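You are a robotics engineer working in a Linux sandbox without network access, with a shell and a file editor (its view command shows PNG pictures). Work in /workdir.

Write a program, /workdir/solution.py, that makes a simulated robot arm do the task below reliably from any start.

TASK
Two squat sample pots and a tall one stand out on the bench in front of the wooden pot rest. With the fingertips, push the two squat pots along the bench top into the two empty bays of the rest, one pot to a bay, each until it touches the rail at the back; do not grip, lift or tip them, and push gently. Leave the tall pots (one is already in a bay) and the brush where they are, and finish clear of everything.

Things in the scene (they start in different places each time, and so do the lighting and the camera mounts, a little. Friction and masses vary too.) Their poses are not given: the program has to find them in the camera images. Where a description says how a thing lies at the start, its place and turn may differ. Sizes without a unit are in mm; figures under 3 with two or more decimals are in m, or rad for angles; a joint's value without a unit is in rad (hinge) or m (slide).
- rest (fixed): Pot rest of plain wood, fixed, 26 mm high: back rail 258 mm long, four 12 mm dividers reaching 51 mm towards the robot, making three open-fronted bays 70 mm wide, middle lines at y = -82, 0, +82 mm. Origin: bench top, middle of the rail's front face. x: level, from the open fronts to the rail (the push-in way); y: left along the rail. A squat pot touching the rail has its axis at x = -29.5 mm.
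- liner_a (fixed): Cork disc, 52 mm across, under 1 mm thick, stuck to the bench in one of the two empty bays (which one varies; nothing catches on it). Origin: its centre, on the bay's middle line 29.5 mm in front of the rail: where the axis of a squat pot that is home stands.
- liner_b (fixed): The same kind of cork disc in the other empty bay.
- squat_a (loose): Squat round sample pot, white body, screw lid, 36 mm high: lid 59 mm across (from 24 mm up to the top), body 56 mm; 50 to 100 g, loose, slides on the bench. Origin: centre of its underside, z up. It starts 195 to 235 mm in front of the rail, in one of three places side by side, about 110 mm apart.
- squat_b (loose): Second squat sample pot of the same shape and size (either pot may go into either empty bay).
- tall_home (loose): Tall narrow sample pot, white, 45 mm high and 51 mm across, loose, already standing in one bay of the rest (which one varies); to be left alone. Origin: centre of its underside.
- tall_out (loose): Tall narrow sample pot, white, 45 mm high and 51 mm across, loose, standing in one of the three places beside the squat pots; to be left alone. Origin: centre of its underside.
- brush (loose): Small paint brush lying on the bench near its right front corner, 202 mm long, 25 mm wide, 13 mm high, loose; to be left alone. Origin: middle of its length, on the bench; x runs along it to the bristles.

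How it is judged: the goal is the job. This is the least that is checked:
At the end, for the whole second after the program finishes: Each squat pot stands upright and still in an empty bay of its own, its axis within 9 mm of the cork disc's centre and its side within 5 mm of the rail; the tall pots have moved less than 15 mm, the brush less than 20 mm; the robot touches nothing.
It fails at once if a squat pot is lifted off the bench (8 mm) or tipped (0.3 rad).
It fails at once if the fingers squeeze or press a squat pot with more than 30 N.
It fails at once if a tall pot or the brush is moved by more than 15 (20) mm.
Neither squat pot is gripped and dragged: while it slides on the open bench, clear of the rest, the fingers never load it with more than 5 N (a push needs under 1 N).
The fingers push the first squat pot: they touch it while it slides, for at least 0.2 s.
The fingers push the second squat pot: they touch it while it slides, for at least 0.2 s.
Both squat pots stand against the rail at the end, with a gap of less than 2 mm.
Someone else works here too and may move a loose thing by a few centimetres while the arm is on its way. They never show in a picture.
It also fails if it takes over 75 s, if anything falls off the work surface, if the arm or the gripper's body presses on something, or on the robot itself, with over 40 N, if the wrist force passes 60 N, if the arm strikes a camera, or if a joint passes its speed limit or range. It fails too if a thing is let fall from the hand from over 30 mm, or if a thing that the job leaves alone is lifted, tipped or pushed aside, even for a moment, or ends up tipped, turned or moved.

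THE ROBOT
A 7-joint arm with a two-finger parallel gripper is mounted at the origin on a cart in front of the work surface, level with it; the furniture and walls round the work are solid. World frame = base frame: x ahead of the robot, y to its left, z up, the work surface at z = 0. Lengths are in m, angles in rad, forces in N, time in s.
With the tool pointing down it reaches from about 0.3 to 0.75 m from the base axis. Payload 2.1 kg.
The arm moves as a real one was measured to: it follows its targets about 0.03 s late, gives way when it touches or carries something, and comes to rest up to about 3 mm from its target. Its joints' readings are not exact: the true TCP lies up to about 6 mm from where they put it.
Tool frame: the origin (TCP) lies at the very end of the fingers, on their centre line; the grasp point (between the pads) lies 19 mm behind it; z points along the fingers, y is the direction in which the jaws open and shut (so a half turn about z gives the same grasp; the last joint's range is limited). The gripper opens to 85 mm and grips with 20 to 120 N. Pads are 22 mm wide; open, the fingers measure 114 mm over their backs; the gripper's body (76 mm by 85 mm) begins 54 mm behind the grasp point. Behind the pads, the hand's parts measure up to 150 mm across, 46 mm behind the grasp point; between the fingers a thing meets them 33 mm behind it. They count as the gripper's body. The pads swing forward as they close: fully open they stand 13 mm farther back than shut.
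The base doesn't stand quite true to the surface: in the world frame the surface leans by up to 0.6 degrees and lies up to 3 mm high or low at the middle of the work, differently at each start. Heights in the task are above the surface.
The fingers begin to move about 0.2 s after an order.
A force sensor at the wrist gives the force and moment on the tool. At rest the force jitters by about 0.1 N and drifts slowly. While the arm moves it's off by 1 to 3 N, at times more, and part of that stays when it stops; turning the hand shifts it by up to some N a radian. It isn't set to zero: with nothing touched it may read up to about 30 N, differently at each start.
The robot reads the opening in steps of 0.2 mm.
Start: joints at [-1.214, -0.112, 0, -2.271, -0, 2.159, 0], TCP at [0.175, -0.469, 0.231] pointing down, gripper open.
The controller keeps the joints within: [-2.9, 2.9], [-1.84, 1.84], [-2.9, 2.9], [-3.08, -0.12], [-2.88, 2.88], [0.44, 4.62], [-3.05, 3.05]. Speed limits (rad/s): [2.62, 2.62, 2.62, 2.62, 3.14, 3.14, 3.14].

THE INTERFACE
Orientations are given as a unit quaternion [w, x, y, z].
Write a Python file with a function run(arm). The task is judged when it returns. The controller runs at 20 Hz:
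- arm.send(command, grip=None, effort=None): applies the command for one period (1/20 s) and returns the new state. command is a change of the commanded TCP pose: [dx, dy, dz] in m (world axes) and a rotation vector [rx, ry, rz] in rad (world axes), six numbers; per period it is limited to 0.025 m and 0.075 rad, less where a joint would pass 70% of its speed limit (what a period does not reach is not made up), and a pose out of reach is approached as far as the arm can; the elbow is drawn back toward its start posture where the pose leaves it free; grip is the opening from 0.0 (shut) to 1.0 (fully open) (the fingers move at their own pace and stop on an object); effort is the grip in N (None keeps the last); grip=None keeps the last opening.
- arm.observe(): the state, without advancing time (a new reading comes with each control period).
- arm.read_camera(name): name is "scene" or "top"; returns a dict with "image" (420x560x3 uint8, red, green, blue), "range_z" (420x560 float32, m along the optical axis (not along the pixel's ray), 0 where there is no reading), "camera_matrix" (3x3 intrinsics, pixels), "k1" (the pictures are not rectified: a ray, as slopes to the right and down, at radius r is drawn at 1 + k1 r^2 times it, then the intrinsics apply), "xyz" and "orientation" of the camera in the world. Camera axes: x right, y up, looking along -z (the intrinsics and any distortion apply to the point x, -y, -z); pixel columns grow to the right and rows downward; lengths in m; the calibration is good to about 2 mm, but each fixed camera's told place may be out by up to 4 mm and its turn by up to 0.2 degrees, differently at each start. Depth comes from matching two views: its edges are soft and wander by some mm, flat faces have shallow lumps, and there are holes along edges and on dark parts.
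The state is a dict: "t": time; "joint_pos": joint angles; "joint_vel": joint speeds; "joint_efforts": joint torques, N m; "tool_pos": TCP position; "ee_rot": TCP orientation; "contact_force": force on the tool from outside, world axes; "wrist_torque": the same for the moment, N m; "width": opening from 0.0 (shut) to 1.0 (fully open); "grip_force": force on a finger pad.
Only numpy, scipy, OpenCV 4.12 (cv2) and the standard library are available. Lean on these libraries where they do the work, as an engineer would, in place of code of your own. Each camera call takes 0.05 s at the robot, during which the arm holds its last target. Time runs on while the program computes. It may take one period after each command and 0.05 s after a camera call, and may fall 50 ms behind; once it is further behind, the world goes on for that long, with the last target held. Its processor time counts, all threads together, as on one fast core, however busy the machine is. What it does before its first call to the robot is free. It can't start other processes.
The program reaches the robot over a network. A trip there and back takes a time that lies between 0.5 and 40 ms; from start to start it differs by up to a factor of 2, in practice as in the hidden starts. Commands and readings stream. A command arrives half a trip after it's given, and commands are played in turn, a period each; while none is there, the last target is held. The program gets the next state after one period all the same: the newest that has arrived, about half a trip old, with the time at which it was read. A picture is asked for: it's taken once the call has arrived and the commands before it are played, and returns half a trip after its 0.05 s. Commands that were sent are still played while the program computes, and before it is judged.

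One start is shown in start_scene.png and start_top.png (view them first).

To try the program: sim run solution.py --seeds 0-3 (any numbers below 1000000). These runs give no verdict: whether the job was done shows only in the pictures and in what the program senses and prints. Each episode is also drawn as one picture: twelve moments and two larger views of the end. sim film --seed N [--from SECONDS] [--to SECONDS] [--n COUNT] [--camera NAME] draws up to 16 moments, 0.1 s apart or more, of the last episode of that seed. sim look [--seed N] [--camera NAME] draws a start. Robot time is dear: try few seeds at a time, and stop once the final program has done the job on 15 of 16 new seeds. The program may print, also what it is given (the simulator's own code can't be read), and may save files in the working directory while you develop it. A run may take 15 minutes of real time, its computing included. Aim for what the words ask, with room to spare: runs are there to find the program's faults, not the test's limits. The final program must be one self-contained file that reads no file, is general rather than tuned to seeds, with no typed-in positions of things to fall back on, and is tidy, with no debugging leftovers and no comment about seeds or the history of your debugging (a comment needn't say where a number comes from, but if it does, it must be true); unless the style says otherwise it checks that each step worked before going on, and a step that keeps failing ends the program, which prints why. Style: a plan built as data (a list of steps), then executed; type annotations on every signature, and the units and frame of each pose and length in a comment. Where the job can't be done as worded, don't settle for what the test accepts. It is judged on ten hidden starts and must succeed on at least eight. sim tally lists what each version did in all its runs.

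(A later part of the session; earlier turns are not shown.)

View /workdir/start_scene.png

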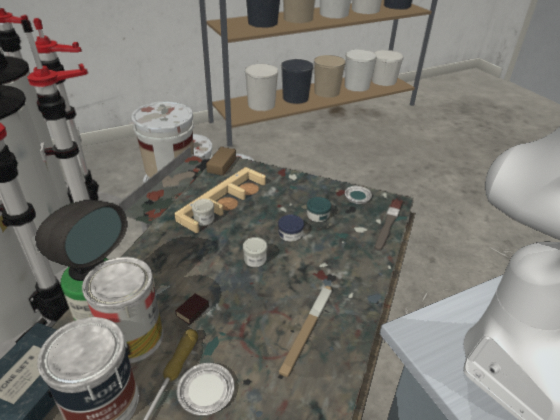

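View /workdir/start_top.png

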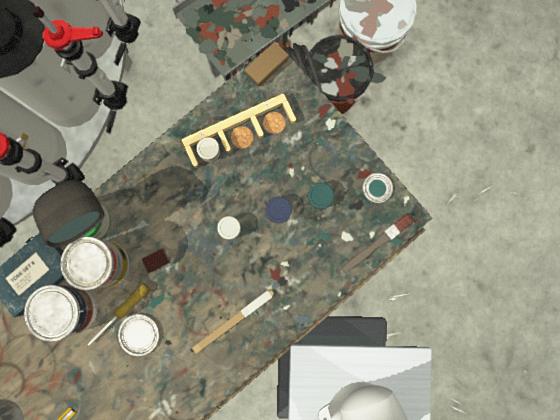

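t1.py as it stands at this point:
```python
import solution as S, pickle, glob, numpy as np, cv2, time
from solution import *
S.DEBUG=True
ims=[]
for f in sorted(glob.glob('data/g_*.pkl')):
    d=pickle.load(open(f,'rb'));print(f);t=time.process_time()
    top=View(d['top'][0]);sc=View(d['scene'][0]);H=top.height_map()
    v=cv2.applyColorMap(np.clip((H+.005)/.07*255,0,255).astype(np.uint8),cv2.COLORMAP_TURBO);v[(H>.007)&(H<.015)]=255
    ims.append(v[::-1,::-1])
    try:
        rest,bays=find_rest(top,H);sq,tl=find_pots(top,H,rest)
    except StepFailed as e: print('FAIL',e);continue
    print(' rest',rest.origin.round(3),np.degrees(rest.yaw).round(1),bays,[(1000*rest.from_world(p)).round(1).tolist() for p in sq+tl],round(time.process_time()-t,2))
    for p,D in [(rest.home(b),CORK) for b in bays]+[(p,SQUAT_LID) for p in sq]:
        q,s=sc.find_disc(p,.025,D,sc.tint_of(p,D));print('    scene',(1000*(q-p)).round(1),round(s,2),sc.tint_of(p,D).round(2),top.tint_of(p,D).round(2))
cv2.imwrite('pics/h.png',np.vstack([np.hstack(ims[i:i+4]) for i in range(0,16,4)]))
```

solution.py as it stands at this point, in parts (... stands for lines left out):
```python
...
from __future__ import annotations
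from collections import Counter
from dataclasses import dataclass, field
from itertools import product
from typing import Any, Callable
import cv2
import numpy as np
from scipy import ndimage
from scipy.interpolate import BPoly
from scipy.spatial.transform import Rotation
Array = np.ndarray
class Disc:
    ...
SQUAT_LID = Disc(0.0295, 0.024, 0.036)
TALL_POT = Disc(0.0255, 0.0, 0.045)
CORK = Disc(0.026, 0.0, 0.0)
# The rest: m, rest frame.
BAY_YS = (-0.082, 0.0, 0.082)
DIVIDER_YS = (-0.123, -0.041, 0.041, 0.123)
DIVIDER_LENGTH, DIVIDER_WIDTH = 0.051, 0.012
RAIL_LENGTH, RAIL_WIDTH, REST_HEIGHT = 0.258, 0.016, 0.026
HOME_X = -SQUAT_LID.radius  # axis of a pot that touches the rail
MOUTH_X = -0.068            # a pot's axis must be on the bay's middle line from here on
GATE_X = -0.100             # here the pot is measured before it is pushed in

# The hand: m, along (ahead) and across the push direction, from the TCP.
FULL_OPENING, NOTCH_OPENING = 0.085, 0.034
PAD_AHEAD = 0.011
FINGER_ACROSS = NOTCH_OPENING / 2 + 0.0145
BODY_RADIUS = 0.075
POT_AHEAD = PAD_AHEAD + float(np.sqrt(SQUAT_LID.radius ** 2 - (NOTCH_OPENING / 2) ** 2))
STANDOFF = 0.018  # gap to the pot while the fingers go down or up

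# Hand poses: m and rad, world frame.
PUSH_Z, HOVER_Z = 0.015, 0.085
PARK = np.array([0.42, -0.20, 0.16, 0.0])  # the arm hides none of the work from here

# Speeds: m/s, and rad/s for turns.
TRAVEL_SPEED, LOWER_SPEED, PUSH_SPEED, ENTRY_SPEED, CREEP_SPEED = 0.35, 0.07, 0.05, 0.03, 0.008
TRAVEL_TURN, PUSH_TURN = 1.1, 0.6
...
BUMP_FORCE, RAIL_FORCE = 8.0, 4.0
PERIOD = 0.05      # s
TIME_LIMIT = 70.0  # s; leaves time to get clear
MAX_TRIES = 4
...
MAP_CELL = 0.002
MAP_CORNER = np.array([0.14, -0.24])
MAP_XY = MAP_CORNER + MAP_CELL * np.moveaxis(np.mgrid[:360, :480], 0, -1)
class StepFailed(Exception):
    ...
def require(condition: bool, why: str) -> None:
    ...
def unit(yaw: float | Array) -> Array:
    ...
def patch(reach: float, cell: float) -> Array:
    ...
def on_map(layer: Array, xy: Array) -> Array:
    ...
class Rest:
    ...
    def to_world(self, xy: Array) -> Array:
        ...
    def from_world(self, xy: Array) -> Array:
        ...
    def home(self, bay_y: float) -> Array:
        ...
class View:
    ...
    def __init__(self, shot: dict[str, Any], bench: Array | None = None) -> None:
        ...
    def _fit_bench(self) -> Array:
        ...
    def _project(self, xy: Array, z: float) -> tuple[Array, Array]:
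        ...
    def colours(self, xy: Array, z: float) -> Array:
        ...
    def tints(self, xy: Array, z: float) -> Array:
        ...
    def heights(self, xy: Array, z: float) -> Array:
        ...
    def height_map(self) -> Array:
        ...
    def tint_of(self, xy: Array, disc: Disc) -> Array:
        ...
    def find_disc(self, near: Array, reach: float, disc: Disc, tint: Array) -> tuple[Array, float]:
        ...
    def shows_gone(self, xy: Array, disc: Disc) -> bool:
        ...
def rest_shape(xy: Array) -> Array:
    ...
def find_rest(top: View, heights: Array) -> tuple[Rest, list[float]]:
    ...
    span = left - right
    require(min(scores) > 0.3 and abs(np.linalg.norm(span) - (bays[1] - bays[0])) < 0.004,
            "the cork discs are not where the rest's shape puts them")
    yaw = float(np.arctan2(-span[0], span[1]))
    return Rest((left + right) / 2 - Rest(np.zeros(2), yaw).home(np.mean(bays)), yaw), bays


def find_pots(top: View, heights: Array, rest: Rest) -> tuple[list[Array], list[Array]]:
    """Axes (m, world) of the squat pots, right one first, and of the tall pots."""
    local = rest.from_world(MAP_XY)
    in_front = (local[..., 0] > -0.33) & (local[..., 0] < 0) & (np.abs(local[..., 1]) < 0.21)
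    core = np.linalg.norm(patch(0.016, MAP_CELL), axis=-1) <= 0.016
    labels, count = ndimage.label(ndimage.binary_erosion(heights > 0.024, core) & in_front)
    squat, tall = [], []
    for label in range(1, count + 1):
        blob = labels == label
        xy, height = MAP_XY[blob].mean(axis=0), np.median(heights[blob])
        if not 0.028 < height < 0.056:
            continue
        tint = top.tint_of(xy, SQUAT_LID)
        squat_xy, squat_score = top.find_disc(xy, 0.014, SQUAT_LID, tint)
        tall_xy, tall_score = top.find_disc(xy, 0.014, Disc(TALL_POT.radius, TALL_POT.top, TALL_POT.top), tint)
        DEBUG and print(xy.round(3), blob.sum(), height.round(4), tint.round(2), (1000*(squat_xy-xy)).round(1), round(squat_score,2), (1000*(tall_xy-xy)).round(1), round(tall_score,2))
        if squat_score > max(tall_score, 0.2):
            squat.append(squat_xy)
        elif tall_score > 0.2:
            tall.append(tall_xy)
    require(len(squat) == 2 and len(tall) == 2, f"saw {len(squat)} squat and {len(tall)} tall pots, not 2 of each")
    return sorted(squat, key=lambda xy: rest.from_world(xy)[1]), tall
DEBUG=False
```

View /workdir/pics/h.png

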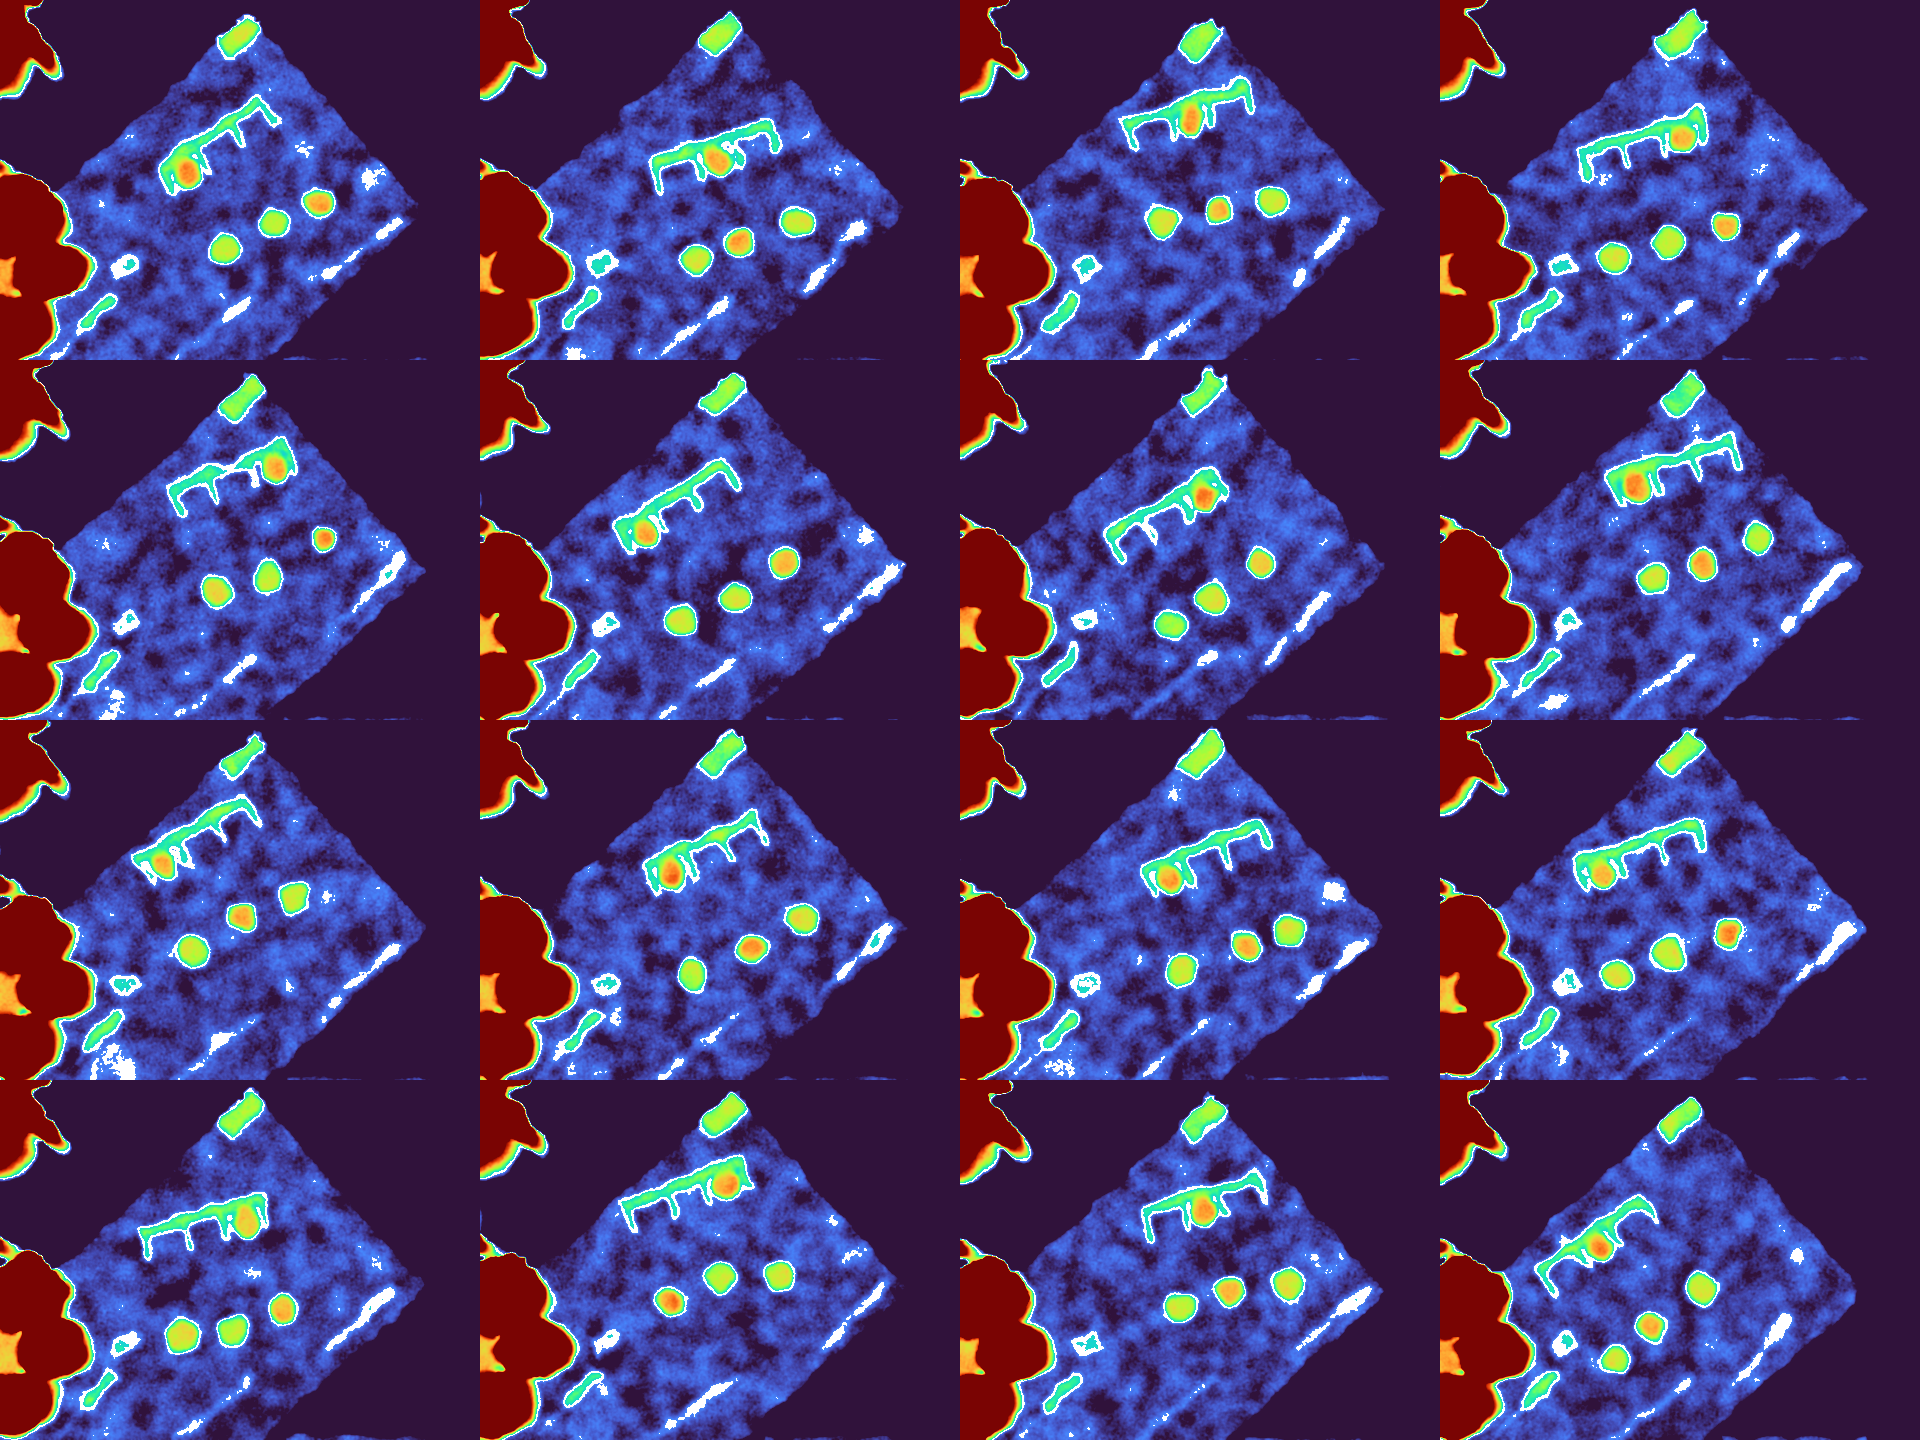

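```bash
cd /workdir; python3 - <<'E'
s=open('solution.py').read()
s=s[:s.index('def find_pots')]
s+='''def find_pots(top: View, heights: Array, rest: Rest) -> tuple[list[Array], list[Array]]:
    """Axes (m, world) of the squat pots, right one first, and of the tall pots."""
    local = rest.from_world(MAP_XY)
    in_front = (local[..., 0] > -0.33) & (local[..., 0] < -0.012) & (np.abs(local[..., 1]) < 0.21)
    core = np.linalg.norm(patch(0.02, MAP_CELL), axis=-1) <= 0.02
    level = cv2.filter2D(heights, -1, core / core.sum()) * in_front * (ndimage.maximum_filter(heights, 25) < 0.065)
    tall_top = Disc(TALL_POT.radius, TALL_POT.top, TALL_POT.top)
    squat, tall = [], []
    for xy in MAP_XY[(level == ndimage.maximum_filter(level, 25)) & (level > 0.022)]:
        tint = top.tint_of(xy, SQUAT_LID)
        squat_xy, squat_score = top.find_disc(xy, 0.016, SQUAT_LID, tint)
        tall_xy, tall_score = top.find_disc(xy, 0.016, tall_top, tint)
        if squat_score > max(tall_score, 0.35):
            squat.append(squat_xy)
        elif tall_score > 0.35:
            tall.append(tall_xy)
    require(len(squat) == 2 and len(tall) == 2, f"saw {len(squat)} squat and {len(tall)} tall pots, not 2 of each")
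    return sorted(squat, key=lambda xy: rest.from_world(xy)[1]), tall


# ---------------------------------------------------------------- routing

@dataclass(frozen=True)
class Route:
    """The way of one squat pot to the gate of its bay."""
    track: Array     # rows of [x, y, push direction] of the pot's axis: m and rad, world
    bay_y: float     # m, rest frame
    cost: float


def is_home(rest: Rest, pot: Array, bay_y: float) -> bool:
    """Whether a squat pot at pot (m, world) is at the rail in the bay at bay_y (m, rest frame)."""
    x, y = rest.from_world(pot)
    return bool(x > HOME_X - 0.002 and abs(y - bay_y) < 0.007)


def candidate_tracks(rest: Rest, pot: Array, bay_y: float) -> list[Array]:
    """Smooth tracks (as in Route) from pot (m, world) that end pointing into the bay."""
    start, gate = rest.from_world(pot), np.array([GATE_X, bay_y])
    if start[0] > GATE_X - 0.015 and abs(start[1] - bay_y) < 0.007 + 0.3 * max(MOUTH_X - start[0], 0):
        return [np.array([[*pot, rest.yaw]])]
    chord, share, tracks = gate - start, np.linspace(0, 1, 60), []
    bearing, length = np.arctan2(chord[1], chord[0]), np.linalg.norm(chord)
    for swing, lead, tail in product(np.radians(np.arange(-60, 61, 15)), (0.2, 0.4), (0.2, 0.35, 0.5)):
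        knots = [start, start + lead * length * unit(bearing + swing), gate - [tail * length, 0], gate]
        curve = BPoly(np.array(knots)[:, None], [0, 1])
        heading = np.unwrap(np.arctan2(*curve(share, 1).T[::-1]))
        if np.abs(heading).max() < np.radians(105):
            tracks.append(np.c_[rest.to_world(curve(share)), rest.yaw + heading])
    return tracks


def plan_route(rest: Rest, heights: Array, pot: Array, others: list[Array], bay_y: float) -> Route | None:
    """The track with the best clearance and least turning for the pot at pot (m, world), if any is free."""
    heights = np.where(np.linalg.norm(MAP_XY - pot, axis=-1) < SQUAT_LID.radius + 0.014, 0, heights)
    for other in others:
        heights = np.where(np.linalg.norm(MAP_XY - other, axis=-1) < SQUAT_LID.radius,
                           heights.clip(min=SQUAT_LID.top), heights)
    heights = np.where(rest_shape(rest.from_world(MAP_XY)), heights.clip(min=REST_HEIGHT), heights)
    # Distances (m) to flat clutter, to whatever the fingers would hit, and to what the hand's body would.
    to_flat, to_solid, to_high = (MAP_CELL * ndimage.distance_transform_edt(heights < h) for h in (0.008, 0.016, 0.065))
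    corners = np.array(list(product((-PAD_AHEAD, PAD_AHEAD), (-FINGER_ACROSS, 0, FINGER_ACROSS))))
    tracks, routes = candidate_tracks(rest, pot, bay_y), []
    for track in tracks:
        if len(track) == 1:
            return Route(track, bay_y, 0.0)
        hand = np.vstack([hand_pose(track[:1], PUSH_Z, STANDOFF), hand_pose(track, PUSH_Z)])
        fingers = (hand[:, None, :2] + corners[:, :1] * unit(hand[:, 3:])
                   + corners[:, 1:] * unit(hand[:, 3:] + np.pi / 2))
        gaps = np.array([on_map(to_solid, fingers).min() - 0.004,
                         on_map(to_solid, track[:, :2]).min() - SQUAT_LID.radius,
                         on_map(to_high, hand[:, :2]).min() - BODY_RADIUS])
        if gaps.min() > 0.004:
            steps, turns = np.linalg.norm(np.diff(track[:, :2], axis=0), axis=1), np.diff(track[:, 2])
            cost = (np.sum(np.clip(1 - gaps / 0.03, 0, None) ** 2) * 8
                    + np.clip(1 - on_map(to_flat, fingers).min() / 0.02, 0, None) ** 2
                    + 0.01 * np.sum(turns ** 2 / steps) + 2 * steps.sum())
            routes.append(Route(track, bay_y, float(cost)))
    return min(routes, key=lambda route: route.cost, default=None)


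def hand_pose(track: Array, z: float, gap: float = 0.0) -> Array:
    """Hand poses at height z (m) with the notch gap (m) behind each pot place of a track (as in Route)."""
    return np.c_[track[:, :2] - (POT_AHEAD + gap) * unit(track[:, 2]), np.full(len(track), z), track[:, 2]]


# ---------------------------------------------------------------- moving

class Hand:
    """Moves the TCP through hand poses (m and rad, world), trimming away the arm's sag."""

    TRIM = 0.08  # share of the tracking error made up each period
    LAG = 2      # periods by which the readings trail the commands

    def __init__(self, arm: Any) -> None:
        self.arm, self.state = arm, arm.observe()
        self.targets = [self.pose] * (self.LAG + 1)  # the latest is last

    @property
    def pose(self) -> Array:
        """Measured hand pose."""
        ahead = Rotation.from_quat(self.state["ee_rot"], scalar_first=True).apply([1, 0, 0])
        return np.array([*self.state["tool_pos"], np.arctan2(ahead[1], ahead[0])])

    @property
    def target(self) -> Array:
        """Latest commanded hand pose."""
        return self.targets[-1]

    @property
    def force(self) -> Array:
        """Wrist force (N, world), with the sensor's offset."""
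        return np.asarray(self.state["contact_force"])

    def tick(self, pose: Array, grip: float | None = None) -> None:
        """Command a hand pose for one period."""
        due = self.targets[-self.LAG]
        turn_error = (Rotation.from_euler("xz", [np.pi, due[3]])
                      * Rotation.from_quat(self.state["ee_rot"], scalar_first=True).inv()).as_rotvec()
        error = np.r_[due[:3] - self.state["tool_pos"], turn_error]
        step = pose - self.target
        self.state = self.arm.send(np.r_[step[:3], 0, 0, step[3]] + self.TRIM * error, grip=grip)
        self.targets = self.targets[1:] + [pose]

    def hold(self, seconds: float, grip: float | None = None) -> None:
        for _ in range(round(seconds / PERIOD)):
            self.tick(self.target, grip)

    def follow(self, poses: Array, speed: float, turn: float = PUSH_TURN,
               stop: Callable[[], bool] = lambda: False) -> bool:
        """Go through hand poses at up to speed (m/s) and turn (rad/s); False if stop cut it short."""
        path = np.vstack([self.target, poses])
        legs = np.diff(path, axis=0)
        seconds = np.hypot(np.linalg.norm(legs[:, :3], axis=1) / speed, legs[:, 3] / turn)
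        times = np.r_[0, np.cumsum(seconds + 1e-9)]
        ramp = 9 if speed > 0.1 else 4  # periods over which starts, corners and stops are rounded
        ticks = PERIOD * np.arange(-ramp, times[-1] / PERIOD + ramp + 1)
        samples = np.stack([np.interp(ticks, times, column) for column in path.T], axis=1)
        for pose in np.lib.stride_tricks.sliding_window_view(samples, ramp, axis=0).mean(axis=-1)[2:]:
            self.tick(pose)
            if stop():
                return False
        return True

    def feels(self, limit: float, along: Array | None = None) -> Callable[[], bool]:
        """A test for the wrist force changing by limit (N) from now, in all or against along (unit, world)."""
        zero = self.force
        if along is None:
            return lambda: bool(np.linalg.norm(self.force - zero) > limit)
        return lambda: bool((zero - self.force) @ along > limit)

    def travel(self, goal: Array) -> None:
        """Rise above the pots if need be, then go to a hand pose."""
        above = np.array([*self.target[:2], max(self.target[2], HOVER_Z), self.target[3]])
        require(self.follow([above, goal], TRAVEL_SPEED, TRAVEL_TURN, self.feels(25.0)), "the hand hit something")
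        self.hold(0.2)
        require(np.linalg.norm(self.pose[:3] - goal[:3]) < 0.008, "the hand did not get where it was sent")


# ---------------------------------------------------------------- the job

@dataclass
class Job:
    """The robot and what is known so far. Places are xy in m, world, unless said otherwise."""
    hand: Hand
    rest: Rest | None = None
    bays: list[float] = field(default_factory=list)    # empty at the start: y, m, rest frame
    benches: dict[str, Array] = field(default_factory=dict)  # each camera's bench plane
    scene_shift: Array = field(default_factory=lambda: np.zeros(2))  # scene camera's places minus world, m
    hand_shift: Array = field(default_factory=lambda: np.zeros(2))   # the arm's own places minus world, m
    heights: Array | None = None                       # over MAP_XY, m above the bench
    squat: list[Array] = field(default_factory=list)
    tall: list[Array] = field(default_factory=list)
    route: Route | None = None                         # of the pot being pushed
    lid_tint: Array | None = None                      # of that pot, in the scene camera
    bystanders: list[tuple[Array, Disc]] = field(default_factory=list)  # the other pots
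    at_pot: bool = False                               # the fingers are down behind a pot

    def view(self, camera: str) -> View:
        view = View(self.hand.arm.read_camera(camera), self.benches.get(camera))
        self.benches[camera] = view.bench
        return view

    def poses(self, track: Array, z: float, gap: float = 0.0) -> Array:
        """As hand_pose, corrected to the arm's own readings."""
        return hand_pose(track, z, gap) + [*self.hand_shift, 0, 0]

    def in_bay(self, *xs: float) -> Array:
        """Hand poses that put the pot's axis at xs (m, rest frame) on its bay's middle line."""
        return self.poses(np.array([[*self.rest.to_world([x, self.route.bay_y]), self.rest.yaw] for x in xs]), PUSH_Z)

    def notch(self) -> Array:
        """Where the axis of a pot lying in the notch is expected."""
        pose = self.hand.pose
        return pose[:2] + POT_AHEAD * unit(pose[3]) - self.hand_shift

    def waiting(self) -> list[tuple[Array, float]]:
        """Squat pots not yet home, each with its bay (m, rest frame); their ways do not cross."""
        pots = [pot for pot in self.squat if not any(is_home(self.rest, pot, y) for y in self.bays)]
        bays = [y for y in self.bays if not any(is_home(self.rest, pot, y) for pot in self.squat)]
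        return list(zip(pots, bays))

    def check_pots(self, expected: Array, tolerance: float) -> Array:
        """Confirm that the pushed pot is within tolerance (m) of expected and the others stay put; its place."""
        scene = self.view("scene")
        for xy, disc in self.bystanders:
            require(not scene.shows_gone(xy + self.scene_shift, disc), "another pot has been moved")
        seen, score = scene.find_disc(expected + self.scene_shift, 0.03, SQUAT_LID, self.lid_tint)
        seen = seen - self.scene_shift
        print(f"    seen {(1000*(seen-expected)).round(1)} score {score:.2f} local {(1000*self.rest.from_world(seen)).round(1)}")  #DEV
        require(score > 0.15 and np.linalg.norm(seen - expected) < tolerance, "the pot is not where it was expected")
        return seen


def survey_rest(job: Job) -> None:
    """Find the rest and its empty bays, and line the scene camera up with the top one on the corks."""
    top, scene = job.view("top"), job.view("scene")
    job.rest, job.bays = find_rest(top, top.height_map())
    homes = [job.rest.home(y) for y in job.bays]
    corks = [scene.find_disc(home, 0.025, CORK, scene.tint_of(home, CORK)) for home in homes]
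    shifts = [xy - home for (xy, _), home in zip(corks, homes)]
    require(np.linalg.norm(shifts[0] - shifts[1]) < 0.005, "the two cameras disagree about the cork discs")
    job.scene_shift = np.mean(shifts, axis=0)


def form_notch(job: Job) -> None:
    """Set the fingers to the pushing gap on the way to the parking place."""
    job.hand.hold(PERIOD, grip=NOTCH_OPENING / FULL_OPENING)
    job.hand.travel(PARK)
    require(abs(job.hand.state["width"] * FULL_OPENING - NOTCH_OPENING) < 0.003, "the fingers did not reach their gap")


def get_clear(job: Job) -> None:
    """Draw the fingers back from the pot, then rise and park."""
    hand = job.hand
    if job.at_pot:
        hand.follow([hand.target - [*(0.010 * unit(hand.target[3])), 0, 0]], PUSH_SPEED)
        hand.follow([hand.target + [0, 0, 0.03, 0]], 0.1)
        job.at_pot = False
    if not np.allclose(hand.target, PARK):
        hand.travel(PARK)


def look_at_pots(job: Job) -> None:
    """Map the bench and the pots from above, with the arm parked."""
    top = job.view("top")
    job.heights = top.height_map()
    job.squat, job.tall = find_pots(top, job.heights, job.rest)
    print("    pots", [(1000*job.rest.from_world(p)).round(1).tolist() for p in job.squat+job.tall], job.bays)  #DEV


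def choose_route(job: Job) -> None:
    """Pick the waiting pot with the best way to its bay."""
    scene = job.view("scene")
    pots = [(xy, SQUAT_LID) for xy in job.squat] + [(xy, TALL_POT) for xy in job.tall]
    options = []
    for pot, bay_y in job.waiting():
        others = [(xy, disc) for xy, disc in pots if xy is not pot]
        route = plan_route(job.rest, job.heights, pot, [xy for xy, _ in others], bay_y)
        if route is not None:
            options.append((route, others))
    require(bool(options), "no squat pot has a free way to its bay")
    job.route, job.bystanders = min(options, key=lambda option: option[0].cost)
    job.lid_tint = scene.tint_of(job.route.track[0, :2] + job.scene_shift, SQUAT_LID)
    print("    route", job.route.bay_y, round(job.route.cost,2), np.degrees(job.route.track[::10,2]-job.rest.yaw).round())  #DEV


def hover_behind_pot(job: Job) -> None:
    """Bring the fingers above their starting place, and see that nothing was moved meanwhile."""
    job.hand.travel(job.poses(job.route.track[:1], HOVER_Z, STANDOFF)[0])
    job.check_pots(job.route.track[0, :2], 0.008)


def lower_fingers(job: Job) -> None:
    hand, job.at_pot = job.hand, True
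    down = hand.follow(job.poses(job.route.track[:1], PUSH_Z, STANDOFF), LOWER_SPEED, stop=hand.feels(BUMP_FORCE))
    require(down, "the fingers came down on something")
    job.check_pots(job.route.track[0, :2], 0.008)


def push_to_gate(job: Job) -> None:
    """Push along the route, checking on the way that the pot stays in the notch."""
    hand, track = job.hand, job.route.track
    if len(track) == 1:
        return
    for part in np.array_split(track, 2):
        free = hand.follow(job.poses(part, PUSH_Z), PUSH_SPEED, stop=hand.feels(BUMP_FORCE))
        require(free, "the pot or the fingers ran into something on the open bench")
        hand.hold(0.15)
        seen = job.check_pots(job.notch(), 0.016)
    # The pot now lies in the notch, so it shows how far the arm and the cameras disagree.
    job.hand_shift = job.hand_shift + job.notch() - seen


def push_to_rail(job: Job) -> None:
    """Push into the bay, then creep until the rail pushes back."""
    hand, near_x = job.hand, HOME_X - 0.008  # m, rest frame
    now_x = job.rest.from_world(job.notch())[0]
    xs = [x for x in (MOUTH_X - 0.012, near_x) if x > now_x + 0.01]
    if xs:
        require(hand.follow(job.in_bay(*xs), ENTRY_SPEED, stop=hand.feels(BUMP_FORCE)), "the pot caught on a divider")
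    hand.hold(0.15)
    rail = hand.feels(RAIL_FORCE, np.r_[unit(job.rest.yaw), 0])
    require(not hand.follow(job.in_bay(HOME_X + 0.012), CREEP_SPEED, stop=rail), "the rail was not felt")


def confirm_home(job: Job, count: int) -> None:
    """See that count squat pots stand at the rail."""
    look_at_pots(job)
    require(2 - len(job.waiting()) >= count, "a pot is not at the rail")


@dataclass(frozen=True)
class Step:
    name: str
    action: Callable[[Job], None]  # raises StepFailed unless it worked
    retry_from: str                # the step to go back to, after getting clear, if it fails
    needed: Callable[[Job], bool] = lambda job: True


def pot_steps(count: int) -> list[Step]:
    """The steps that bring the number of squat pots at home up to count."""
    actions = [("look at the pots", look_at_pots),
               ("choose a route", choose_route),
               ("hover behind the pot", hover_behind_pot),
               ("lower the fingers", lower_fingers),
               ("push to the bay's gate", push_to_gate),
               ("push to the rail", push_to_rail),
               ("get clear", get_clear),
               ("confirm it is home", lambda job: confirm_home(job, count))]
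    names = [f"pot {count}: {name}" for name, _ in actions]
    first, *others = (action for _, action in actions)
    return [Step(names[0], first, names[0])] + [
        Step(name, action, names[0], lambda job: 2 - len(job.waiting()) < count)
        for name, action in zip(names[1:], others)]


def build_plan() -> list[Step]:
    return [Step("form the notch", form_notch, "form the notch"),
            Step("survey the rest", survey_rest, "survey the rest"),
            *pot_steps(1),
            *pot_steps(2)]


def execute(plan: list[Step], job: Job) -> None:
    """Do the steps in turn; raises StepFailed when one keeps failing or time is up."""
    names, failures, index = [step.name for step in plan], Counter(), 0
    while index < len(plan):
        step, index = plan[index], index + 1
        if not step.needed(job):
            continue
        require(job.hand.state["t"] < TIME_LIMIT, f"time is up before '{step.name}'")
        try:
            print(f"{job.hand.state['t']:5.1f} {step.name}")  #DEV
            step.action(job)
        except StepFailed as why:
            failures[step.name] += 1
            require(failures[step.name] < MAX_TRIES, f"'{step.name}' failed {MAX_TRIES} times: {why}")
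            print(f"'{step.name}' failed: {why}; trying again")
            get_clear(job)
            index = names.index(step.retry_from)


def run(arm: Any) -> None:
    job = Job(Hand(arm))
    try:
        execute(build_plan(), job)
        print("Done: both squat pots stand at the rail.")
    except StepFailed as why:
        print(f"Stopped: {why}")
        get_clear(job)
'''
open('solution.py','w').write(s)
E
cat > mkdev.sh <<'E'
cat solution.py > dev.py
cat >> dev.py <<'F'

import pickle
_run = run
class Rec:
    def __init__(s, arm): s.arm=arm; s.log=[]; s.shots=[]
    def observe(s): return s.arm.observe()
    def send(s,c,grip=None,effort=None):
        st=s.arm.send(c,grip=grip,effort=effort); s.log.append((np.array(c),st)); return st
    def read_camera(s,n):
        c=s.arm.read_camera(n); s.shots.append((n,s.arm.observe(),c))
        if EXTRA and n=='scene': s.shots.append(('top*',s.arm.observe(),s.arm.read_camera('top')))
        if EXTRA and n=='top' and len(s.shots)>5: s.shots.append(('scene*',s.arm.observe(),s.arm.read_camera('scene')))
        return c
EXTRA=True
def run(arm):
    r=Rec(arm)
    try: _run(r)
    finally:
        tag=int(abs(r.shots[0][2]['xyz'][0])*1e7); print('tag',tag)
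        pickle.dump((r.log,r.shots),open(f'data/r_{tag}.pkl','wb'))
F
E
cat > t2.py <<'E'
import pickle, glob, numpy as np, time
from solution import *
for f in sorted(glob.glob('data/g_*.pkl')):
    d=pickle.load(open(f,'rb'))
    top=View(d['top'][0]);H=top.height_map()
    rest,bays=find_rest(top,H);sq,tl=find_pots(top,H,rest);t=time.process_time()
    print(f,bays,[(1000*rest.from_world(p)).round().tolist() for p in sq+tl])
    for p,b in zip(sq,bays):
        r=plan_route(rest,H,p,[q for q in sq+tl if q is not p],b)
        print('   ',r and (round(r.cost,2),np.degrees(r.track[::10,2]-rest.yaw).round()),round(time.process_time()-t,2))
E
python3 t2.py
```

```text
data/g_2823844.pkl [-0.082, 0.0] [[-213.0, -2.0], [-195.0, 107.0], [-229.0, -102.0], [-31.0, 82.0]]
    (0.76, array([ -5., -27., -41., -47., -46., -34.])) 0.07
    (2.51, array([ -3., -36., -56., -64., -63., -48.])) 0.15
data/g_2851730.pkl [-0.082, 0.082] [[-198.0, -108.0], [-198.0, 107.0], [-198.0, 11.0], [-30.0, 0.0]]
    (0.23, array([15., 19., 20., 19., 15.,  8.])) 0.07
    (0.31, array([  0., -10., -17., -21., -21., -15.])) 0.14
data/g_2853282.pkl [-0.082, 0.082] [[-226.0, -105.0], [-202.0, 114.0], [-213.0, 1.0], [-30.0, 0.0]]
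    (0.27, array([10., 13., 14., 13., 10.,  5.])) 0.07
    (0.25, array([-33., -29., -23., -17., -11.,  -5.])) 0.15
data/g_2885246.pkl [0.0, 0.082] [[-217.0, 11.0], [-214.0, 123.0], [-222.0, -112.0], [-30.0, -83.0]]
    (0.24, array([-5., -6., -7., -7., -5., -3.])) 0.07
    (0.28, array([-35., -30., -27., -22., -17.,  -9.])) 0.14
data/g_2887553.pkl [0.0, 0.082] [[-223.0, 9.0], [-214.0, 116.0], [-199.0, -119.0], [-30.0, -82.0]]
    (0.25, array([-4., -5., -6., -5., -4., -2.])) 0.08
    (0.27, array([-32., -25., -19., -14., -10.,  -5.])) 0.15
data/g_2921258.pkl [-0.082, 0.0] [[-229.0, -3.0], [-211.0, 116.0], [-228.0, -114.0], [-30.0, 83.0]]
    (0.5, array([-16., -29., -37., -40., -37., -26.])) 0.07
    (0.81, array([-16., -40., -53., -59., -57., -42.])) 0.13
data/g_2939750.pkl [0.0, 0.082] [[-203.0, 12.0], [-206.0, 108.0], [-198.0, -107.0], [-30.0, -82.0]]
    (0.22, array([-7., -7., -8., -7., -6., -4.])) 0.05
    (0.31, array([  1.,  -9., -16., -20., -20., -14.])) 0.1
data/g_2950512.pkl [-0.082, 0.0] [[-198.0, -112.0], [-207.0, 110.0], [-214.0, 11.0], [-30.0, 82.0]]
    (0.24, array([32., 28., 23., 17., 11.,  5.])) 0.05
    (3.52, array([ 14., -28., -53., -63., -63., -49.])) 0.09
data/g_2994684.pkl [-0.082, 0.0] [[-211.0, -113.0], [-209.0, 117.0], [-196.0, -4.0], [-31.0, 82.0]]
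    (0.41, array([ 0., 12., 21., 24., 21., 12.])) 0.07
    None 0.13
data/g_3068918.pkl [-0.082, 0.0] [[-214.0, -123.0], [-227.0, 122.0], [-231.0, -7.0], [-30.0, 82.0]]
    (0.28, array([35., 31., 26., 20., 13.,  6.])) 0.07
    (0.77, array([-14., -37., -51., -57., -55., -40.])) 0.12
data/g_3085067.pkl [-0.082, 0.0] [[-216.0, -102.0], [-211.0, 125.0], [-211.0, -11.0], [-31.0, 82.0]]
    (0.3, array([-5.,  5., 14., 17., 16.,  9.])) 0.06
    (4.12, array([ 12., -31., -56., -65., -65., -51.])) 0.12
data/g_3102587.pkl [-0.082, 0.0] [[-223.0, 12.0], [-230.0, 123.0], [-225.0, -111.0], [-30.0, 82.0]]
    (0.86, array([  8., -24., -44., -52., -52., -40.])) 0.07
    (2.09, array([ 16., -25., -51., -60., -60., -47.])) 0.14
data/g_3109123.pkl [0.0, 0.082] [[-229.0, 4.0], [-213.0, 107.0], [-219.0, -100.0], [-30.0, -82.0]]
    (0.26, array([-2., -2., -2., -2., -2., -1.])) 0.07
    (0.25, array([-12., -15., -17., -16., -12.,  -6.])) 0.14
data/g_3200825.pkl [0.0, 0.082] [[-233.0, -110.0], [-196.0, 1.0], [-202.0, 112.0], [-30.0, -82.0]]
    None 0.07
    (3.02, array([-5., 27., 47., 55., 55., 42.])) 0.15
data/g_3225543.pkl [-0.082, 0.082] [[-214.0, -112.0], [-196.0, 104.0], [-196.0, 4.0], [-30.0, 0.0]]
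    (0.26, array([15., 18., 20., 18., 14.,  7.])) 0.05
    (0.23, array([-13., -15., -15., -15., -13.,  -8.])) 0.1
data/g_3239991.pkl [-0.082, 0.082] [[-211.0, -117.0], [-225.0, 106.0], [-214.0, 11.0], [-30.0, -1.0]]
    (0.31, array([33., 29., 23., 17., 11.,  5.])) 0.07
    (0.41, array([-11., -12., -13., -12., -11.,  -7.])) 0.14
```

```bash
cd /workdir; python3 - <<'E'
s=open('solution.py').read()
a=s.index('def candidate_tracks'); b=s.index('def hand_pose')
s=s[:a]+'''def candidate_tracks(rest: Rest, pot: Array, bay_y: float) -> list[Array]:
    """Smooth tracks (as in Route) from pot (m, world) that end before the bay, pointing into it."""
    start, share, tracks = rest.from_world(pot), np.linspace(0, 1, 60), []
    swings = np.radians(np.arange(-60, 61, 12))
    for gate_x, swing, lead, tail in product(GATE_XS, swings, (0.25, 0.45, 0.65), (0.15, 0.25, 0.4)):
        gate = np.array([gate_x, bay_y])
        bearing, length = np.arctan2(*(gate - start)[::-1]), np.linalg.norm(gate - start)
        knots = [start, start + lead * length * unit(bearing + swing), gate - [tail * length, 0], gate]
        curve = BPoly(np.array(knots)[:, None], [0, 1])
        heading = np.unwrap(np.arctan2(*curve(share, 1).T[::-1]))
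        if np.abs(heading).max() < np.radians(105):
            tracks.append(np.c_[rest.to_world(curve(share)), rest.yaw + heading])
    return tracks


def plan_route(rest: Rest, heights: Array, pot: Array, others: list[tuple[Array, Disc]], bay_y: float) -> Route | None:
    """The track with the best clearance and least turning for the pot at pot (m, world), if any is free."""
    x, y = rest.from_world(pot)
    if x > GATE_XS[0] - 0.01 and abs(y - bay_y) < 0.007 + 0.3 * max(MOUTH_X - x, 0):
        return Route(np.array([[*pot, rest.yaw]]), bay_y, 0.0)  # at the gate already

    # Distances (m) over the map. Depth blurs outlines, so known things go by their true shape.
    to_known = MAP_CELL * ndimage.distance_transform_edt(~rest_shape(rest.from_world(MAP_XY)))
    for xy, disc in others:
        to_known = np.minimum(to_known, np.linalg.norm(MAP_XY - xy, axis=-1) - disc.radius)
    known = (to_known < 0.018) | (np.linalg.norm(MAP_XY - pot, axis=-1) < SQUAT_LID.radius + 0.018)
    to_flat, to_solid, to_high = (MAP_CELL * ndimage.distance_transform_edt(known | (heights < level))
                                  for level in (0.008, 0.016, 0.065))
    to_solid = np.minimum(to_solid, to_known)

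    outline = np.array(list(product((-PAD_AHEAD, PAD_AHEAD), FINGER_ACROSS * np.linspace(-1, 1, 5))))
    routes = []
    for track in candidate_tracks(rest, pot, bay_y):
        hand = np.vstack([hand_pose(track[:1], PUSH_Z, STANDOFF), hand_pose(track, PUSH_Z)])
        fingers = (hand[:, None, :2] + outline[:, :1] * unit(hand[:, 3:])
                   + outline[:, 1:] * unit(hand[:, 3:] + np.pi / 2))
        gaps = np.array([on_map(to_solid, fingers).min(),
                         on_map(to_solid, track[:, :2]).min() - SQUAT_LID.radius,
                         on_map(to_high, hand[:, :2]).min() - BODY_RADIUS])
        if gaps.min() > LEAST_GAP:
            steps, turns = np.linalg.norm(np.diff(track[:, :2], axis=0), axis=1), np.diff(track[:, 2])
            cost = (8 * np.sum(np.clip(1 - gaps / GOOD_GAP, 0, None) ** 2)
                    + 2 * np.clip(1 - on_map(to_flat, fingers).min() / GOOD_GAP, 0, None) ** 2
                    + 0.01 * np.sum(turns ** 2 / steps) + 2 * steps.sum())
            routes.append(Route(track, bay_y, float(cost)))
            routes[-1].__dict__['gaps']=gaps  #DEV
    return min(routes, key=lambda route: route.cost, default=None)


'''+s[b:]
s=s.replace('GATE_X = -0.100             # here the pot is measured before it is pushed in','GATE_XS = (-0.105, -0.095, -0.085)  # where a pot may stop to be measured before it goes in')
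s=s.replace("STANDOFF = 0.018  # gap to the pot while the fingers go down or up","STANDOFF = 0.018  # gap to the pot while the fingers go down\nLEAST_GAP, GOOD_GAP = 0.005, 0.030  # clearance to other things")
s=s.replace("[xy for xy, _ in others], bay_y)","others, bay_y)")
a=s.index('    for part in np.array_split'); b=s.index('def push_to_rail')
s=s[:a]+'''    correction = np.zeros(4)  # hand pose change still to be blended in
    for part in np.array_split(track, 3):
        poses = job.poses(part, PUSH_Z) - np.outer(np.linspace(1, 0, len(part)), correction)
        require(hand.follow(poses, PUSH_SPEED, stop=hand.feels(BUMP_FORCE)),
                "the pot or the fingers ran into something on the open bench")
        hand.hold(0.1)
        # A pot lying in the notch shows how far the arm and the cameras disagree.
        correction[:2] = job.notch() - job.check_pots(job.notch(), 0.018)
        job.hand_shift = job.hand_shift + correction[:2]
        print("    shift", (1000*job.hand_shift).round(1))  #DEV


'''+s[b:]
s=s.replace("(MOUTH_X - 0.012, near_x)","(MOUTH_X, near_x)")
open('solution.py','w').write(s)
E
sed -i 's/\[q for q in sq+tl if q is not p\]/[(q,SQUAT_LID) for q in sq if q is not p]+[(q,TALL_POT) for q in tl]/; s/round(r.cost,2),/round(r.cost,2),(r.gaps*1000).round(),rest.from_world(r.track[-1,:2]).round(3),/' t2.py; python3 t2.py; sh mkdev.sh; sim run dev.py --seeds 0-1
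```

```text
data/g_2823844.pkl [-0.082, 0.0] [[-213.0, -2.0], [-195.0, 107.0], [-229.0, -102.0], [-31.0, 82.0]]
    (0.85, array([ 31.,  34., 300.]), array([-0.105, -0.082]), array([-37., -39., -41., -41., -36., -22.])) 0.15
    (1.2, array([ 25.,  27., 200.]), array([-0.095, -0.   ]), array([-35., -44., -52., -58., -57., -40.])) 0.3
data/g_2851730.pkl [-0.082, 0.082] [[-198.0, -108.0], [-198.0, 107.0], [-198.0, 11.0], [-30.0, 0.0]]
    (0.22, array([ 47.,  36., 363.]), array([-0.105, -0.082]), array([28., 24., 19., 14.,  9.,  4.])) 0.11
    (0.24, array([ 30.,  35., 178.]), array([-0.105,  0.082]), array([-27., -22., -19., -16., -12.,  -8.])) 0.21
data/g_2853282.pkl [-0.082, 0.082] [[-226.0, -105.0], [-202.0, 114.0], [-213.0, 1.0], [-30.0, 0.0]]
    (0.26, array([ 42.,  36., 375.]), array([-0.105, -0.082]), array([11., 12., 13., 13., 10.,  6.])) 0.17
    (0.24, array([ 44.,  36., 146.]), array([-0.105,  0.082]), array([-30., -27., -22., -18., -12.,  -6.])) 0.33
data/g_2885246.pkl [0.0, 0.082] [[-217.0, 11.0], [-214.0, 123.0], [-222.0, -112.0], [-30.0, -83.0]]
    (0.23, array([ 51.,  35., 206.]), array([-0.105,  0.   ]), array([-5., -6., -7., -6., -5., -3.])) 0.18
    (0.27, array([34., 36., 83.]), array([-0.105,  0.082]), array([-33., -29., -25., -20., -14.,  -7.])) 0.37
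data/g_2887553.pkl [0.0, 0.082] [[-223.0, 9.0], [-214.0, 116.0], [-199.0, -119.0], [-30.0, -82.0]]
    (0.24, array([ 46.,  36., 298.]), array([-0.105, -0.   ]), array([-4., -5., -5., -5., -4., -2.])) 0.18
    (0.35, array([ 30.,  35., 164.]), array([-0.105,  0.082]), array([-41., -29., -19., -12.,  -6.,  -2.])) 0.35
data/g_2921258.pkl [-0.082, 0.0] [[-229.0, -3.0], [-211.0, 116.0], [-228.0, -114.0], [-30.0, 83.0]]
    (0.45, array([ 33.,  36., 262.]), array([-0.105, -0.082]), array([-32., -35., -36., -36., -32., -20.])) 0.18
    (0.68, array([ 28.,  27., 149.]), array([-0.095,  0.   ]), array([-33., -46., -54., -56., -50., -31.])) 0.35
data/g_2939750.pkl [0.0, 0.082] [[-203.0, 12.0], [-206.0, 108.0], [-198.0, -107.0], [-30.0, -82.0]]
    (0.2, array([ 33.,  36., 249.]), array([-0.105,  0.   ]), array([ -7.,  -9., -10.,  -9.,  -7.,  -4.])) 0.16
    (0.45, array([ 30.,  34., 166.]), array([-0.105,  0.082]), array([ -2., -13., -18., -18., -17., -11.])) 0.35
data/g_2950512.pkl [-0.082, 0.0] [[-198.0, -112.0], [-207.0, 110.0], [-214.0, 11.0], [-30.0, 82.0]]
    (0.23, array([ 55.,  35., 384.]), array([-0.105, -0.082]), array([30., 26., 22., 17., 12.,  6.])) 0.19
    (2.27, array([ 27.,  28., 165.]), array([-0.095, -0.   ]), array([-33., -41., -50., -56., -55., -39.])) 0.35
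data/g_2994684.pkl [-0.082, 0.0] [[-211.0, -113.0], [-209.0, 117.0], [-196.0, -4.0], [-31.0, 82.0]]
    (0.81, array([ 42.,  28., 329.]), array([-0.095, -0.082]), array([-9.,  4., 21., 35., 34., 18.])) 0.17
    (3.05, array([ 23.,  20., 142.]), array([-0.085,  0.   ]), array([-20., -34., -49., -60., -63., -48.])) 0.34
data/g_3068918.pkl [-0.082, 0.0] [[-214.0, -123.0], [-227.0, 122.0], [-231.0, -7.0], [-30.0, 82.0]]
    (0.27, array([ 47.,  36., 360.]), array([-0.105, -0.082]), array([32., 29., 25., 20., 14.,  7.])) 0.19
    (0.61, array([ 29.,  35., 156.]), array([-0.105,  0.   ]), array([-45., -48., -50., -50., -44., -27.])) 0.38
data/g_3085067.pkl [-0.082, 0.0] [[-216.0, -102.0], [-211.0, 125.0], [-211.0, -11.0], [-31.0, 82.0]]
    (0.24, array([ 31.,  33., 391.]), array([-0.105, -0.082]), array([10., 12., 13., 12., 10.,  6.])) 0.18
    (0.88, array([ 28.,  28., 182.]), array([-0.095, -0.   ]), array([-35., -46., -52., -55., -53., -39.])) 0.36
data/g_3102587.pkl [-0.082, 0.0] [[-223.0, 12.0], [-230.0, 123.0], [-225.0, -111.0], [-30.0, 82.0]]
    (0.51, array([ 29.,  36., 208.]), array([-0.105, -0.082]), array([-26., -39., -46., -49., -44., -27.])) 0.11
    (1.02, array([ 28.,  27., 107.]), array([-0.095,  0.   ]), array([ -6., -28., -51., -66., -67., -46.])) 0.21
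data/g_3109123.pkl [0.0, 0.082] [[-229.0, 4.0], [-213.0, 107.0], [-219.0, -100.0], [-30.0, -82.0]]
    (0.25, array([ 42.,  36., 221.]), array([-0.105, -0.   ]), array([-2., -2., -2., -2., -2., -1.])) 0.15
    (0.24, array([ 37.,  36., 110.]), array([-0.105,  0.082]), array([-25., -22., -18., -14., -10.,  -5.])) 0.34
data/g_3200825.pkl [0.0, 0.082] [[-233.0, -110.0], [-196.0, 1.0], [-202.0, 112.0], [-30.0, -82.0]]
    (3.16, array([ 20.,  20., 261.]), array([-0.085, -0.   ]), array([-11.,  14.,  42.,  59.,  65.,  55.])) 0.15
    (0.96, array([ 26.,  28., 180.]), array([-0.095,  0.082]), array([15., 36., 44., 46., 44., 35.])) 0.32
data/g_3225543.pkl [-0.082, 0.082] [[-214.0, -112.0], [-196.0, 104.0], [-196.0, 4.0], [-30.0, 0.0]]
    (0.25, array([ 39.,  35., 393.]), array([-0.105, -0.082]), array([27., 23., 19., 14.,  9.,  4.])) 0.18
    (0.21, array([ 31.,  36., 190.]), array([-0.105,  0.082]), array([-26., -23., -19., -15., -11.,  -5.])) 0.37
data/g_3239991.pkl [-0.082, 0.082] [[-211.0, -117.0], [-225.0, 106.0], [-214.0, 11.0], [-30.0, -1.0]]
    (0.45, array([ 54.,  36., 244.]), array([-0.105, -0.082]), array([30., 27., 22., 17., 12.,  6.])) 0.18
    (0.26, array([30., 34., 83.]), array([-0.105,  0.082]), array([-11., -15., -16., -14., -11.,  -6.])) 0.36
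seed 0: stopped at 45.16 s: the program stopped with an error, or used up its computing time (45.16 s, 1.06 s of it while the program computed)
  peaks (forces smoothed over 0.04 s; joint_speed as a share of its limit): {'wrist_N': 1.89, 'joint_speed': 0.45}
  printed:
    Traceback (most recent call last):
      File "/workdir/dev.py", line 637, in run
        pickle.dump((r.log,r.shots),open(f'data/r_{tag}.pkl','wb'))
        ~~~~~~~~~~~^^^^^^^^^^^^^^^^^^^^^^^^^^^^^^^^^^^^^^^^^^^^^^^^
    OSError: [Errno 27] File too large
      0.0 form the notch
      2.2 survey the rest
      2.2 pot 1: look at the pots
        pots [[-229.4, 3.5], [-212.5, 106.5], [-219.2, -99.8], [-30.0, -81.9]] [0.0, 0.082]
      2.2 pot 1: choose a route
        route 0.082 0.24 [-25. -22. -18. -14. -10.  -5.]
      2.2 pot 1: hover behind the pot
        seen [-2.   1.1] score 0.47 local [-214.1  108.2]
      5.8 pot 1: lower the fingers
        seen [-0.4 -0. ] score 0.19 local [-212.9  106.6]
      7.2 pot 1: push to the bay's gate
        seen [ 0.3 -1.8] score 0.21 local [-184.1   93.5]
        shift [-0.3  1.8]
        seen [-3.   2.2] score 0.18 local [-149.    88.6]
        shift [ 2.7 -0.4]
        seen [0.8 1.3] score 0.13 local [-103.1   82.8]
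    'pot 1: push to the bay's gate' failed: the pot is not where it was expected; trying again
     14.9 pot 1: look at the pots
        pots [[-229.4, 3.5], [-103.1, 79.8], [-219.1, -99.9], [-30.0, -81.8]] [0.0, 0.082]
     14.9 pot 1: choose a route
        route 0.082 0.0 [0.]
     14.9 pot 1: hover behind the pot
        seen [-1.  -0.2] score 0.43 local [-104.1   79.9]
     17.6 pot 1: lower the fingers
        seen [1.1 0.7] score 0.11 local [-101.8   80.1]
    'pot 1: lower the fingers' failed: the pot is not where it was expected; trying again
     22.5 pot 1: look at the pots
        pots [[-229.4, 3.5], [-103.1, 79.8], [-219.1, -99.9], [-30.0, -81.8]] [0.0, 0.082]
     22.5 pot 1: choose a route
        route 0.082 0.0 [0.]
     22.5 pot 1: hover behind the pot
        seen [-1.  -0.3] score 0.43 local [-104.1   79.8]
     25.1 pot 1: lower the fingers
        seen [2.  5.8] score 0.12 local [-99.5  84.8]
    'pot 1: lower the fingers' failed: the pot is not where it was expected; trying again
     30.1 pot 1: look at the pots
        pots [[-229.5, 3.5], [-103.0, 79.8], [-219.1, -99.9], [-30.0, -81.9]] [0.0, 0.082]
     30.1 pot 1: choose a route
        route 0.082 0.0 [0.]
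     30.1 pot 1: hover behind the pot
        seen [-0.8 -0.3] score 0.43 local [-103.9   79.7]
     32.7 pot 1: lower the fingers
        seen [ 5.4 13.9] score 0.11 local [-93.8  91.5]
    'pot 1: lower the fingers' failed: the pot is not where it was expected; trying again
     37.6 pot 1: look at the pots
        pots [[-229.4, 3.6], [-103.0, 79.7], [-219.1, -99.9], [-30.0, -81.9]] [0.0, 0.082]
     37.6 pot 1: choose a route
        route 0.082 0.0 [0.]
     37.6 pot 1: hover behind the pot
        seen [-1.2 -0. ] score 0.43 local [-104.2   80.1]
     40.2 pot 1: lower the fingers
        seen [2.  5.3] score 0.12 local [-99.5  84.3]
    Stopped: 'pot 1: lower the fingers' failed 4 times: the pot is not where it was expected
    tag 3109123
seed 1: stopped at 53.86 s: the program stopped with an error, or used up its computing time (53.86 s, 0.89 s of it while the program computed)
  peaks (forces smoothed over 0.04 s; joint_speed as a share of its limit): {'wrist_N': 5.88, 'joint_speed': 0.33}
  printed:
    Traceback (most recent call last):
      File "/workdir/dev.py", line 637, in run
        pickle.dump((r.log,r.shots),open(f'data/r_{tag}.pkl','wb'))
        ~~~~~~~~~~~^^^^^^^^^^^^^^^^^^^^^^^^^^^^^^^^^^^^^^^^^^^^^^^^
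    OSError: [Errno 27] File too large
      0.0 form the notch
      2.2 survey the rest
      2.2 pot 1: look at the pots
        pots [[-211.3, -117.2], [-225.3, 105.7], [-214.1, 10.6], [-29.9, -0.7]] [-0.082, 0.082]
      2.2 pot 1: choose a route
        route -0.082 0.25 [30. 27. 22. 17. 12.  6.]
      2.2 pot 1: hover behind the pot
        seen [-0.2 -0.2] score 0.39 local [-211.6 -117.2]
      5.6 pot 1: lower the fingers
        seen [ 1.1 -1.8] score 0.36 local [-211.5 -119.3]
      7.1 pot 1: push to the bay's gate
        seen [-8.1  2.2] score 0.30 local [-175.9  -90.5]
        shift [ 8.1 -2.2]
        seen [ 0.4 -0.8] score 0.27 local [-134.6  -86.3]
        shift [ 7.7 -1.4]
        seen [ 0.5 -0.1] score 0.24 local [-103.3  -81.9]
        shift [ 7.2 -1.3]
     11.5 pot 1: push to the rail
     15.8 pot 1: get clear
     19.2 pot 1: confirm it is home
        pots [[-29.2, -79.1], [-225.3, 105.6], [-214.1, 10.5], [-29.9, -0.7]] [-0.082, 0.082]
     19.2 pot 2: look at the pots
        pots [[-29.2, -79.1], [-225.3, 105.6], [-214.1, 10.6], [-29.9, -0.7]] [-0.082, 0.082]
     19.2 pot 2: choose a route
        route 0.082 0.28 [-11. -15. -16. -14. -11.  -6.]
     19.2 pot 2: hover behind the pot
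        seen [-0.6 -1.4] score 0.38 local [-226.7  104.8]
     22.2 pot 2: lower the fingers
        seen [-3.2 -0.7] score 0.36 local [-228.4  106.9]
     23.6 pot 2: push to the bay's gate
        seen [0.8 0.6] score 0.11 local [-190.4   97.3]
    'pot 2: push to the bay's gate' failed: the pot is not where it was expected; trying again
     28.9 pot 2: look at the pots
        pots [[-29.2, -79.1], [-190.1, 96.9], [-214.1, 10.6], [-30.0, -0.6]] [-0.082, 0.082]
     28.9 pot 2: choose a route
        route 0.082 0.25 [-22. -18. -14. -10.  -7.  -3.]
     28.9 pot 2: hover behind the pot
        seen [ 0.4 -0.5] score 0.46 local [-190.1   96.2]
     31.6 pot 2: lower the fingers
        seen [-3.8 -0.5] score 0.19 local [-193.5   98.7]
     33.1 pot 2: push to the bay's gate
        seen [1.  0.5] score 0.14 local [-165.2   89. ]
    'pot 2: push to the bay's gate' failed: the pot is not where it was expected; trying again
     38.1 pot 2: look at the pots
        pots [[-29.2, -79.2], [-165.6, 89.1], [-214.1, 10.5], [-29.9, -0.6]] [-0.082, 0.082]
     38.1 pot 2: choose a route
        route 0.082 0.19 [-19. -12.  -7.  -3.  -1.   1.]
     38.1 pot 2: hover behind the pot
        seen [ 0.3 -0.9] score 0.43 local [-165.8   88.2]
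     40.9 pot 2: lower the fingers
        seen [-4.6  0.8] score 0.20 local [-168.9   92.5]
     42.4 pot 2: push to the bay's gate
        seen [-0.2  0.5] score 0.18 local [-139.7   83.6]
        shift [ 7.4 -1.8]
        seen [-0.3 -0.9] score 0.23 local [-118.8   81. ]
        shift [ 7.7 -0.9]
        seen [ 0.4 -0.2] score 0.23 local [-103.5   82. ]
        shift [ 7.3 -0.8]
     45.7 pot 2: push to the rail
     50.0 pot 2: get clear
     53.7 pot 2: confirm it is home
        pots [[-29.2, -79.1], [-29.9, 83.0], [-214.1, 10.6], [-29.9, -0.6]] [-0.082, 0.082]
    Done: both squat pots stand at the rail.
    tag 3239991
seed 0 drawn, picture: /workdir/pics/film_18_0.png
seed 1 drawn, picture: /workdir/pics/film_18_1.png
2 run
```

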